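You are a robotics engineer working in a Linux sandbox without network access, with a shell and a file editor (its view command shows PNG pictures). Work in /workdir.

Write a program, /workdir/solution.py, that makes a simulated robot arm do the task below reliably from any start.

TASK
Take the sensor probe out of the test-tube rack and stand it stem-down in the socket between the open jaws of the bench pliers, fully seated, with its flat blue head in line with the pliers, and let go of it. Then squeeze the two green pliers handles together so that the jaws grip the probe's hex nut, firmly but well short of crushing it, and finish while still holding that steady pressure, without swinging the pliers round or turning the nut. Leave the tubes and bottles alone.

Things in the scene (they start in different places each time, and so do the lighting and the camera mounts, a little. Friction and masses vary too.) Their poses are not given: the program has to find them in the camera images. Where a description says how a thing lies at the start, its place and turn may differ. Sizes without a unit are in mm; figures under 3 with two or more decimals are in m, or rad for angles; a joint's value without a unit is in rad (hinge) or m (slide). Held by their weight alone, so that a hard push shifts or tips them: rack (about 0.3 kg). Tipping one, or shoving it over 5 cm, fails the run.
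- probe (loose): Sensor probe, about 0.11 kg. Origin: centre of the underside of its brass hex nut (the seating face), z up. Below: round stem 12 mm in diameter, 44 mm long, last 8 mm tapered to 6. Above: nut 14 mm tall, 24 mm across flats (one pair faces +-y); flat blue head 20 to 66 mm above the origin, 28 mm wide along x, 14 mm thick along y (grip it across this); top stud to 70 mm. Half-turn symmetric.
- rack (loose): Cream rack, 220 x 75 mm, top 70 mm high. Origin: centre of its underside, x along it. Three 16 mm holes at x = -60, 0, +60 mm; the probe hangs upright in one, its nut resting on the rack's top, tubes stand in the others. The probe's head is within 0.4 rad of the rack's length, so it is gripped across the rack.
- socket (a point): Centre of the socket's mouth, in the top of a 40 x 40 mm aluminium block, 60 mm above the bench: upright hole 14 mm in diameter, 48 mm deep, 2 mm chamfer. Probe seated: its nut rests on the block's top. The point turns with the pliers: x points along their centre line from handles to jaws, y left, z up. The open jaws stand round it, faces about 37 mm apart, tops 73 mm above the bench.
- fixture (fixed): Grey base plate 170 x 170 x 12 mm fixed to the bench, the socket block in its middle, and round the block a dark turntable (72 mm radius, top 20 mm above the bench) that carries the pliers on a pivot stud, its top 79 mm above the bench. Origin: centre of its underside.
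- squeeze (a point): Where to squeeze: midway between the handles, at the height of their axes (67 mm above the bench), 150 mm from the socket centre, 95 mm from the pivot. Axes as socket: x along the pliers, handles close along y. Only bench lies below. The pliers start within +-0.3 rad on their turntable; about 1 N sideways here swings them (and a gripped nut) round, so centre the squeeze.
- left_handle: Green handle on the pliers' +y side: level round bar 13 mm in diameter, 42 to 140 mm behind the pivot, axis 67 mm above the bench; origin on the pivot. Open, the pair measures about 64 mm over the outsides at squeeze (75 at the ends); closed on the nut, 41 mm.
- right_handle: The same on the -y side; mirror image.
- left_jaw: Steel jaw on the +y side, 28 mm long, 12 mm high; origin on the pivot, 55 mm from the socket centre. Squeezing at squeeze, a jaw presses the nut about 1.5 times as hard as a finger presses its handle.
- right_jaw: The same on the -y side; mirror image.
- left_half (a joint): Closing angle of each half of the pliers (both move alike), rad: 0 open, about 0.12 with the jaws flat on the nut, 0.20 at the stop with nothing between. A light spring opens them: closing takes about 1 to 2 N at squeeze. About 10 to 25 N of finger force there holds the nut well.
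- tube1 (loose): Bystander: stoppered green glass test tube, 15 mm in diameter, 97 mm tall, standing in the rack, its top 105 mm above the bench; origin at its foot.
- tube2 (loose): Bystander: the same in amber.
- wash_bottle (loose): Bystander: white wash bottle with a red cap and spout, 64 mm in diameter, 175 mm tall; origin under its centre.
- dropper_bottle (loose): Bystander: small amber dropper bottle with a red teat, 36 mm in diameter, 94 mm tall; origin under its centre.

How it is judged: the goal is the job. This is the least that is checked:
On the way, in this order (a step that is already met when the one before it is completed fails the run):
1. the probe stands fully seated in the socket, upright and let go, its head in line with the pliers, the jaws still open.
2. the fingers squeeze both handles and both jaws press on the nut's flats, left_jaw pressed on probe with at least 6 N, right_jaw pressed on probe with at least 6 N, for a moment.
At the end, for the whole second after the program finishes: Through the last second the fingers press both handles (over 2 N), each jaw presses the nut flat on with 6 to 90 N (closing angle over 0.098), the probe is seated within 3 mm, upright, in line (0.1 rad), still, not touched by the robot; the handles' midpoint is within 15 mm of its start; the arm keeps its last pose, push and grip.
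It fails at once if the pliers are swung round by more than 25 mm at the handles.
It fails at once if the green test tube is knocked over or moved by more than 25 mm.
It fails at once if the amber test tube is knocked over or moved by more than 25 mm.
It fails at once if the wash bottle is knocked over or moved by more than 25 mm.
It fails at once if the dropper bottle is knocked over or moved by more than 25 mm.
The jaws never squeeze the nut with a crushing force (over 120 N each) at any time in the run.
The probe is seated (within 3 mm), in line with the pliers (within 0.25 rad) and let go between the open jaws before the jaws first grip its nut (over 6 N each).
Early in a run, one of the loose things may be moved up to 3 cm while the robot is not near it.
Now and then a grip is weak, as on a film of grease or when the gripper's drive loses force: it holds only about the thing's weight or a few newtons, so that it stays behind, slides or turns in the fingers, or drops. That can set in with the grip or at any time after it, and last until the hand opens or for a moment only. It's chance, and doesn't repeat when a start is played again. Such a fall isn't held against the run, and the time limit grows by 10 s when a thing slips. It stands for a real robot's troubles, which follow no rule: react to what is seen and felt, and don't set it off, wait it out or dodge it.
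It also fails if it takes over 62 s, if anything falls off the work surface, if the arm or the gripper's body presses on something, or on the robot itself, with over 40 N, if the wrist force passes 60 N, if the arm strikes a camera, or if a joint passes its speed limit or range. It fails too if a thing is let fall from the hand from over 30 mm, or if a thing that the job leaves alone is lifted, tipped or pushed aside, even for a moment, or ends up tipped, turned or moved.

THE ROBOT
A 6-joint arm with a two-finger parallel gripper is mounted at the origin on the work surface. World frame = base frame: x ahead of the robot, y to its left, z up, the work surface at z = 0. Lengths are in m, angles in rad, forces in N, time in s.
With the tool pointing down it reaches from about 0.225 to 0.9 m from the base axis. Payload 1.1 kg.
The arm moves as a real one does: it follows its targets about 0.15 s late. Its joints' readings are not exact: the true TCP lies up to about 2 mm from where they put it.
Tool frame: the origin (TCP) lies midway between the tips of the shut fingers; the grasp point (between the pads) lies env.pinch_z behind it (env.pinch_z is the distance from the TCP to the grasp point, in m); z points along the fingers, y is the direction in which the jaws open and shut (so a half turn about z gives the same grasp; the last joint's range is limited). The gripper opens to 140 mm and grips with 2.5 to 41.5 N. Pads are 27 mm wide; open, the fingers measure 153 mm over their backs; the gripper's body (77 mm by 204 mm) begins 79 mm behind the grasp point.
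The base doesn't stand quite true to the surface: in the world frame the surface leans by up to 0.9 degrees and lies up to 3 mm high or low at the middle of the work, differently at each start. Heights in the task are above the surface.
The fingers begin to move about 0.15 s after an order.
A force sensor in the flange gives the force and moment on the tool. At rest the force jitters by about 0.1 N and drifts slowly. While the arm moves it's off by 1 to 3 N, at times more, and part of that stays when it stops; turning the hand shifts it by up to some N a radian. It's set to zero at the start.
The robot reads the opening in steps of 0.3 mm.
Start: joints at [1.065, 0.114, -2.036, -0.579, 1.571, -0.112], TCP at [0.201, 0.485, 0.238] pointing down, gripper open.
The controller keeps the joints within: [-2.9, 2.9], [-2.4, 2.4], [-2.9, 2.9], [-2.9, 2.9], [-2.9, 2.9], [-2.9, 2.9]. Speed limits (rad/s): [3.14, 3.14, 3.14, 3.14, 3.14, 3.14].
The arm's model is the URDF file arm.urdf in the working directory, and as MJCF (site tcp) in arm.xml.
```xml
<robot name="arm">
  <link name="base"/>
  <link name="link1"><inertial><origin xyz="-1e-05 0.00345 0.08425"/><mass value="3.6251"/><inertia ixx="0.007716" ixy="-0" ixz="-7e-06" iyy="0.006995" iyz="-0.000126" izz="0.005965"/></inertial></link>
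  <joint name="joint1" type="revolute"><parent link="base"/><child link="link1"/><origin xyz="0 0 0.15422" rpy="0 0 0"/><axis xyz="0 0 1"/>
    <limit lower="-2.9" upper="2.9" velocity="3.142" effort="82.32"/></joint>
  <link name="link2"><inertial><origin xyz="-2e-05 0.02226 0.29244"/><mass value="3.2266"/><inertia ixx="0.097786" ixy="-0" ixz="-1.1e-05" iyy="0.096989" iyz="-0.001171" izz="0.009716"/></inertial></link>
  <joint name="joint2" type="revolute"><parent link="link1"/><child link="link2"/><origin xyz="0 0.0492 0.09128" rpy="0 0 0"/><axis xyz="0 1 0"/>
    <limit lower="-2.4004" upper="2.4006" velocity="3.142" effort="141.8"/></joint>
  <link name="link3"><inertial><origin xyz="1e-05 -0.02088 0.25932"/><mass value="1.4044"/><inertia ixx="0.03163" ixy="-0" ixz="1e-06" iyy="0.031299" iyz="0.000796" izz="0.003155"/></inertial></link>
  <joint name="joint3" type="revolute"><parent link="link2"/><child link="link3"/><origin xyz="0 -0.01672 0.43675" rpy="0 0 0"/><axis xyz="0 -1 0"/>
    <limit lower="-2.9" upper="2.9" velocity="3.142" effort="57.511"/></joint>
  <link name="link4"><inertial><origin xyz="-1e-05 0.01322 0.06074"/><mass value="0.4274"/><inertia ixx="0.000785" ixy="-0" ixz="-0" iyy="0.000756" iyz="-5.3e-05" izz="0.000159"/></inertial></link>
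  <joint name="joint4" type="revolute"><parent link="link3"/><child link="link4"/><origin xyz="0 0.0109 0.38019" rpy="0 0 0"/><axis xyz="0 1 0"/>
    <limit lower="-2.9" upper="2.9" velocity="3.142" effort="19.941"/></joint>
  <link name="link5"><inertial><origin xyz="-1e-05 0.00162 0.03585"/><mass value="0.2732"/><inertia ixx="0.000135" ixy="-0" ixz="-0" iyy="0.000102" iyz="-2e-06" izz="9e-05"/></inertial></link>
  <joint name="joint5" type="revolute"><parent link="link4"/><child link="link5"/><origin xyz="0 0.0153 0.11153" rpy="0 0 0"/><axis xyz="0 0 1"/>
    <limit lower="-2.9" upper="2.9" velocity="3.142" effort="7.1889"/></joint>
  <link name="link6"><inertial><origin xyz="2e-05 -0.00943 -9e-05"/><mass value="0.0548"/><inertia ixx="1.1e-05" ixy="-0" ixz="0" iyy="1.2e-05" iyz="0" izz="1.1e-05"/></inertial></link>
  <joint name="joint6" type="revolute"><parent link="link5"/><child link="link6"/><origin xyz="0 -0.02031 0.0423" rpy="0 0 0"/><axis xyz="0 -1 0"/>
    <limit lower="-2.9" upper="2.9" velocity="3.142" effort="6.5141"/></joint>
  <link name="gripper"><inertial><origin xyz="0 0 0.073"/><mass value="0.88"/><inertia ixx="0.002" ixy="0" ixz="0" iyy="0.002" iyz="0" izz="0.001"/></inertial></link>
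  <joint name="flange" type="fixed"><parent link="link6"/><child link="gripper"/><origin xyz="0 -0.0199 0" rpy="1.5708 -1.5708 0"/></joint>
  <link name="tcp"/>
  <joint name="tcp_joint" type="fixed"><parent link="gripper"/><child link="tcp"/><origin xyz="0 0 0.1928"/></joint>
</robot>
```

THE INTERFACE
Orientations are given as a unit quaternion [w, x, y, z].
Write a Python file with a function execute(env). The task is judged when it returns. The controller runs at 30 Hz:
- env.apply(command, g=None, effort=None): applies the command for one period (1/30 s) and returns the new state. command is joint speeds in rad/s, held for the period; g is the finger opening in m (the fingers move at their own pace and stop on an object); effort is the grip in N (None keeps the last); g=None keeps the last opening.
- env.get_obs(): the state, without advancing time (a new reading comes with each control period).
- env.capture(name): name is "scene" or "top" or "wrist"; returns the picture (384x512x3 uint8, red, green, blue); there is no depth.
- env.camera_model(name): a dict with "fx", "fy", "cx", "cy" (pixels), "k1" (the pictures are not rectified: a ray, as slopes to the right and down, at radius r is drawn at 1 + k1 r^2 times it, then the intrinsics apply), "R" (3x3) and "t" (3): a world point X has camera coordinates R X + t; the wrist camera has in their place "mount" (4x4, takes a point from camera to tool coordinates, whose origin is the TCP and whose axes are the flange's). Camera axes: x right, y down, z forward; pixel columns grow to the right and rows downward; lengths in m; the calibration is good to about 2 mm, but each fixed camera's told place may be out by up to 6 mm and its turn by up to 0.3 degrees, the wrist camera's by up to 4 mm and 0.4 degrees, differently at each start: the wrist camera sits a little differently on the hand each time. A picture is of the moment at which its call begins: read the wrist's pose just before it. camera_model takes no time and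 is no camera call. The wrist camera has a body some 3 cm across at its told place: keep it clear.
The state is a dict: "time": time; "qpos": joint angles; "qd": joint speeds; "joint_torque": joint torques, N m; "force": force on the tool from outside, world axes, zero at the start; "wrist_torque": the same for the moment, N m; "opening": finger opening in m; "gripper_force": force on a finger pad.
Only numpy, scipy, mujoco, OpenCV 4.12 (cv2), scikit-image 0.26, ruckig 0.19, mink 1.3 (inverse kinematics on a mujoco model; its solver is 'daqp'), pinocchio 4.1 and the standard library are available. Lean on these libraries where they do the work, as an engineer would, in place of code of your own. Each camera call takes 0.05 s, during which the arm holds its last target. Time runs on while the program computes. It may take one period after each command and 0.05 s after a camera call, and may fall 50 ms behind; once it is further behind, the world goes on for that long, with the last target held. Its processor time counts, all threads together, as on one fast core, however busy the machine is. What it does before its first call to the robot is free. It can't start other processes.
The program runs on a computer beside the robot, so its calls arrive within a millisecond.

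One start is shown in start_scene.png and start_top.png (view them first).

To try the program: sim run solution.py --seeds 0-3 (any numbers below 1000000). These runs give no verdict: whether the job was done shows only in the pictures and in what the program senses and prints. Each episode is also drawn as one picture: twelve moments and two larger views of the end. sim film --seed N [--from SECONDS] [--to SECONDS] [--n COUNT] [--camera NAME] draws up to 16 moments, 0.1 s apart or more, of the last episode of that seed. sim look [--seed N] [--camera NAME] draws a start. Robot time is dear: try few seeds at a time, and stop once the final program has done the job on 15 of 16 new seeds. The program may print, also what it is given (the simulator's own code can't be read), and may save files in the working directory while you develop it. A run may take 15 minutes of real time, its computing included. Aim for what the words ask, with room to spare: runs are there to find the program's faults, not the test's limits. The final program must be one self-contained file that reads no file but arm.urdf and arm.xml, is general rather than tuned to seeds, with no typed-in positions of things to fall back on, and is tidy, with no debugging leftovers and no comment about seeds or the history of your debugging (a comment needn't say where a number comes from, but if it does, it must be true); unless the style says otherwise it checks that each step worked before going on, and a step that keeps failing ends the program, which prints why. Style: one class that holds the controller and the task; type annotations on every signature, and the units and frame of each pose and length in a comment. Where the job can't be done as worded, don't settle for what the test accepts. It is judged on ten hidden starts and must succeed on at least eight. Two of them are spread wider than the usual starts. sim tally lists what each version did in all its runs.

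```bash
cd /workdir; ls -la; cat arm.xml; sim --help; nproc
```

View /workdir/start_scene.png

View /workdir/start_top.png

```text
total 552
drwxr-xr-x  3 agent agent   4096 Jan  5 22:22 .
drwxr-xr-x 23 root  root    4096 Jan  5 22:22 ..
-rw-r--r--  1 agent agent   3032 Jan  1  1970 arm.urdf
-rw-r--r--  1 agent agent   2071 Jan  1  1970 arm.xml
drwxr-xr-x  2 agent agent   4096 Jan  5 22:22 pics
-rw-r--r--  1 agent agent 301080 Jan  1  1970 start_scene.png
-rw-r--r--  1 agent agent 238627 Jan  1  1970 start_top.png
<mujoco model="arm">
  <compiler angle="radian" eulerseq="XYZ"/>
  <worldbody>
    <body name="link1" pos="0 0 0.15422" euler="0 0 0">
      <joint name="joint1" axis="0 0 1" range="-2.9 2.9" armature="1.65"/>
      <inertial pos="-1e-05 0.00345 0.08425" mass="3.6251" fullinertia="0.007716 0.006995 0.005965 -0 -7e-06 -0.000126"/>
      <body name="link2" pos="0 0.0492 0.09128" euler="0 0 0">
        <joint name="joint2" axis="0 1 0" range="-2.4004 2.4006" armature="4.02"/>
        <inertial pos="-2e-05 0.02226 0.29244" mass="3.2266" fullinertia="0.097786 0.096989 0.009716 -0 -1.1e-05 -0.001171"/>
        <body name="link3" pos="0 -0.01672 0.43675" euler="0 0 0">
          <joint name="joint3" axis="0 -1 0" range="-2.9 2.9" armature="0.883"/>
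          <inertial pos="1e-05 -0.02088 0.25932" mass="1.4044" fullinertia="0.03163 0.031299 0.003155 -0 1e-06 0.000796"/>
          <body name="link4" pos="0 0.0109 0.38019" euler="0 0 0">
            <joint name="joint4" axis="0 1 0" range="-2.9 2.9" armature="0.167"/>
            <inertial pos="-1e-05 0.01322 0.06074" mass="0.4274" fullinertia="0.000785 0.000756 0.000159 -0 -0 -5.3e-05"/>
            <body name="link5" pos="0 0.0153 0.11153" euler="0 0 0">
              <joint name="joint5" axis="0 0 1" range="-2.9 2.9" armature="0.0232"/>
              <inertial pos="-1e-05 0.00162 0.03585" mass="0.2732" fullinertia="0.000135 0.000102 9e-05 -0 -0 -2e-06"/>
              <body name="link6" pos="0 -0.02031 0.0423" euler="0 0 0">
                <joint name="joint6" axis="0 -1 0" range="-2.9 2.9" armature="0.0136"/>
                <inertial pos="2e-05 -0.00943 -9e-05" mass="0.0548" fullinertia="1.1e-05 1.2e-05 1.1e-05 -0 0 0"/>
                <body name="gripper" pos="0 -0.0199 0" euler="1.5708 -1.5708 0">
                  <inertial pos="0 0 0.073" mass="0.88" diaginertia="0.002 0.002 0.001"/>
                  <site name="tcp" pos="0 0 0.1928"/>
                </body>
              </body>
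            </body>
          </body>
        </body>
      </body>
    </body>
  </worldbody>
</mujoco>usage: sim [-h] {run,look,film,tally} ...

positional arguments:
  {run,look,film,tally}

options:
  -h, --help            show this help message and exit
4
```

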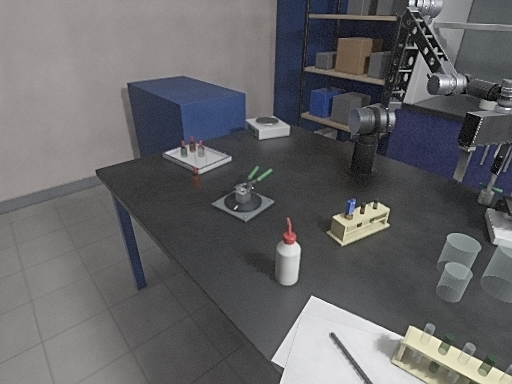

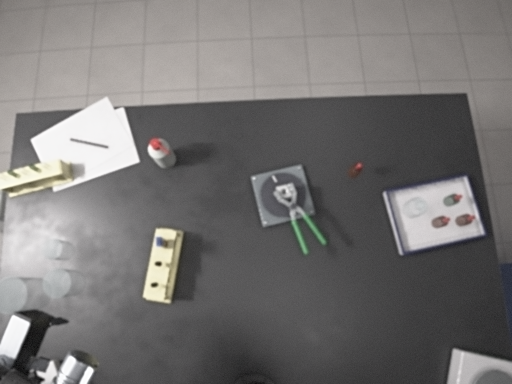

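```bash
cd /workdir; for c in run look film tally; do sim $c --help; done; for s in 1 2 3 4 5 6; do sim look --seed $s --camera top; done; sim look --seed 1 --camera wrist; ls pics; python -c "import matplotlib; print('mpl')"
```

```text
usage: sim run [-h] [--seeds SEEDS] [--film] program

positional arguments:
  program

options:
  -h, --help     show this help message and exit
  --seeds SEEDS
  --film
usage: sim look [-h] [--seed SEED] [--camera CAMERA]

options:
  -h, --help       show this help message and exit
  --seed SEED
  --camera CAMERA
usage: sim film [-h] [--seed SEED] [--from START] [--to STOP] [--n N]
                [--camera CAMERA]

options:
  -h, --help       show this help message and exit
  --seed SEED
  --from START
  --to STOP
  --n N
  --camera CAMERA
usage: sim tally [-h] [program]

positional arguments:
  program

options:
  -h, --help  show this help message and exit
picture: /workdir/pics/look_1.png
picture: /workdir/pics/look_2.png
picture: /workdir/pics/look_3.png
picture: /workdir/pics/look_4.png
picture: /workdir/pics/look_5.png
picture: /workdir/pics/look_6.png
picture: /workdir/pics/look_7.png
look_1.png
look_2.png
look_3.png
look_4.png
look_5.png
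look_6.png
look_7.png
Traceback (most recent call last):
  File "<string>", line 1, in <module>
    import matplotlib; print('mpl')
    ^^^^^^^^^^^^^^^^^
ModuleNotFoundError: No module named 'matplotlib'
```

```bash
cd /workdir; python -c "
import cv2,numpy as np
im=[cv2.imread(f'pics/look_{i}.png') for i in range(1,8)]
print([i.shape for i in im])
cv2.imwrite('m.png',np.vstack([np.hstack(im[:3]),np.hstack(im[3:6])]))"
```

View /workdir/m.png

View /workdir/pics/look_7.png

```text
[(384, 512, 3), (384, 512, 3), (384, 512, 3), (384, 512, 3), (384, 512, 3), (384, 512, 3), (384, 512, 3)]
```

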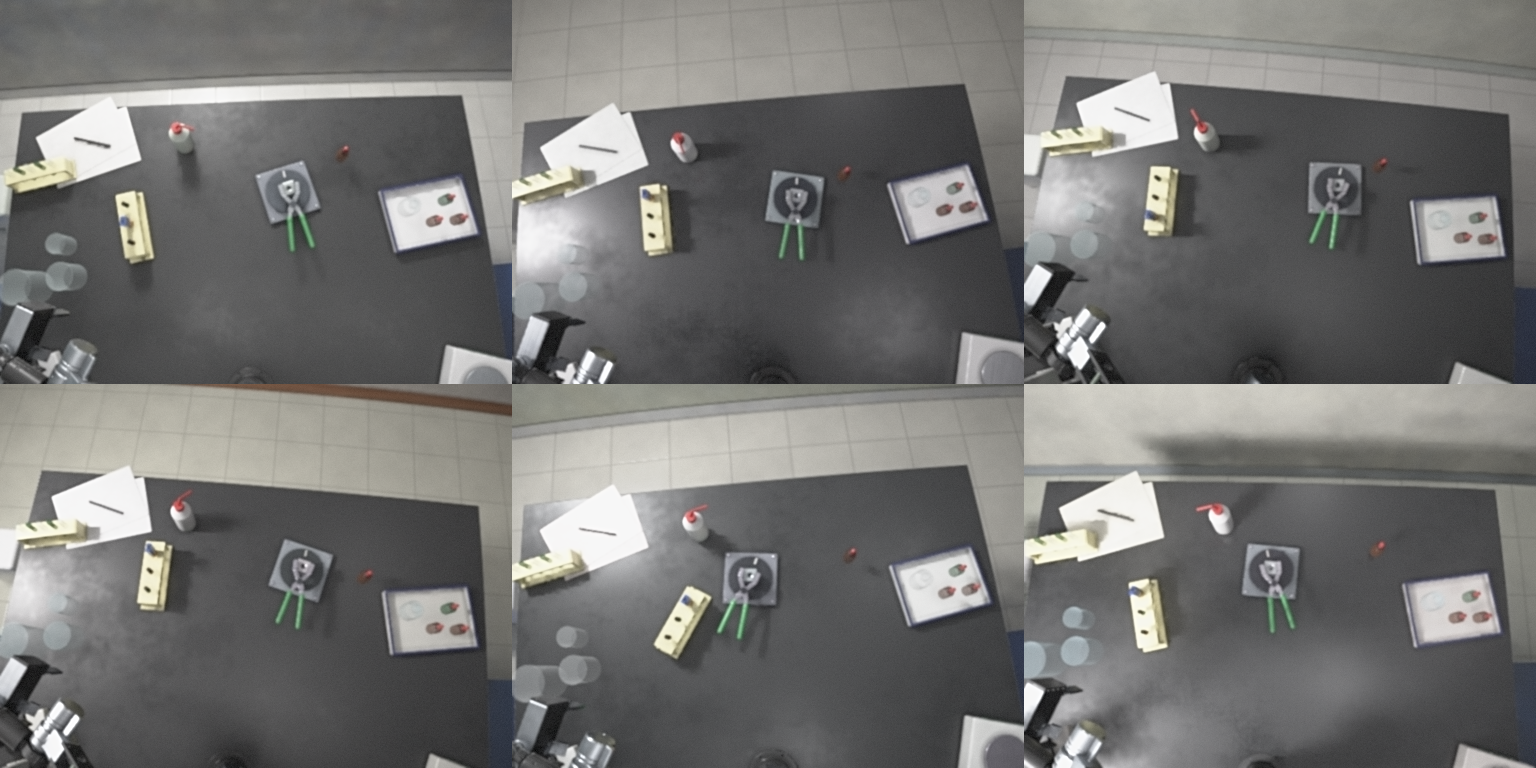

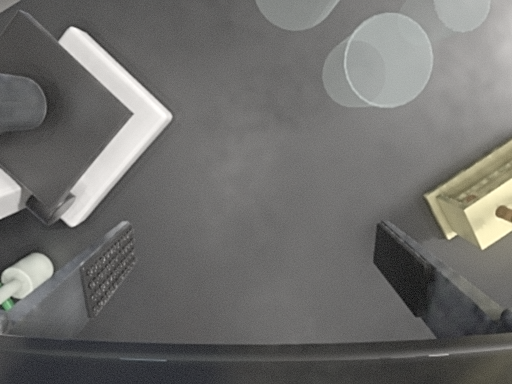

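```bash
cd /workdir; mkdir -p dev; cat > e0.py <<'E'
import numpy as np, pickle
def execute(env):
    np.set_printoptions(precision=4,suppress=True)
    print(env.pinch_z, [a for a in dir(env) if not a.startswith('_')]); print(env.get_obs())
    d={}
    for n in ('scene','top','wrist'):
        print(n,env.camera_model(n)); d[n]=(env.camera_model(n),env.capture(n))
    pickle.dump(d,open('dev/e0.pkl','wb'))
    for i in range(50):
        o=env.apply(np.zeros(6),g=0.0,effort=20)
        if i%3==0: print(o['time'],o['opening'],o['gripper_force'],o['force'])
E
time sim run e0.py --seeds 0
```

```text
seed 0: ran (3.12 s)
  peaks (forces smoothed over 0.04 s; joint_speed as a share of its limit): {'wrist_N': 0.02, 'joint_speed': 0.0}
  printed:
    0.0115 ['IKError', 'apply', 'camera_model', 'capture', 'get_obs', 'pinch_z']
    {'time': 0.0, 'qpos': array([ 1.065 ,  0.1138, -2.037 , -0.5778,  1.5708, -0.112 ]), 'qd': array([ 0.0011, -0.0007, -0.0021, -0.0013, -0.0021,  0.    ]), 'joint_torque': array([ -0.0284, -14.7973,  10.1938,  -2.1479,  -0.0078,   0.0023]), 'force': array([0., 0., 0.]), 'wrist_torque': array([-0.    , -0.0006,  0.0003]), 'gripper_force': 0.0, 'opening': 0.139769}
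    scene {'fx': 312.4263973424179, 'fy': 312.4263973424179, 'cx': 258.78231652402906, 'cy': 193.06101381951254, 'k1': -0.02916729596418436, 'R': array([[-0.7469,  0.6648,  0.0145],
           [ 0.3447,  0.4057, -0.8465],
           [-0.5686, -0.6272, -0.5322]]), 't': array([ 0.4554, -0.1319,  1.4738])}
    top {'fx': 376.88817633639485, 'fy': 376.88817633639485, 'cx': 257.00516466142255, 'cy': 192.2872333198327, 'k1': -0.07609152720295098, 'R': array([[-0.0242, -0.9997, -0.0106],
           [-0.9742,  0.0259, -0.224 ],
           [ 0.2242,  0.0049, -0.9745]]), 't': array([-0.0348,  0.5983,  1.0806])}
    wrist {'fx': 320.552450627646, 'fy': 320.552450627646, 'cx': 254.75282518630485, 'cy': 193.1667231016686, 'k1': -0.0890964711869846, 'mount': array([[ 0.0009, -0.9689, -0.2475,  0.073 ],
           [ 1.    ,  0.001 , -0.0003, -0.003 ],
           [ 0.0005, -0.2475,  0.9689, -0.1734],
           [ 0.    ,  0.    ,  0.    ,  1.    ]])}
    0.1833 0.139769 0.0 [0.0914 0.1321 0.0179]
    0.2833 0.139769 0.0 [ 0.0652 -0.2563  0.1263]
    0.3833 0.129437 0.0 [ 0.0552 -0.1197 -0.0888]
    0.4833 0.10905999999999999 0.0 [ 0.0446 -0.2829 -0.2583]
    0.5833 0.08724799999999999 0.0 [-0.074   0.1114 -0.2018]
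    0.6833 0.065436 0.0 [-0.0395 -0.1949  0.1429]
    0.7833 0.043623999999999996 0.0 [-0.2024  0.1968 -0.0307]
    0.8833 0.021811999999999998 0.0 [-0.0789  0.0353  0.069 ]
    0.9833 0.003731 0.0 [0.012  0.0059 0.0524]
    1.0833 0.000574 0.0 [ 0.0251 -0.1124 -0.0421]
    1.1833 0.000574 0.0 [ 0.1103 -0.1939 -0.0682]
    1.2833 0.000574 0.0 [ 0.1738 -0.1371 -0.0021]
    1.3833 0.000574 0.0 [-0.1031 -0.1348  0.0425]
    1.4833 0.000574 0.0 [-0.1692 -0.0758  0.1117]
    1.5833 0.000574 0.0 [0.2437 0.1226 0.0977]
    1.6833 0.000574 0.0 [-0.0781  0.2345 -0.0139]
    1.7833 0.000574 0.0 [-0.4279 -0.0415 -0.1569]
seed 0 drawn, picture: /workdir/pics/film_1_0.png
1 run

real	0m7.908s
user	0m0.016s
sys	0m0.012s
```

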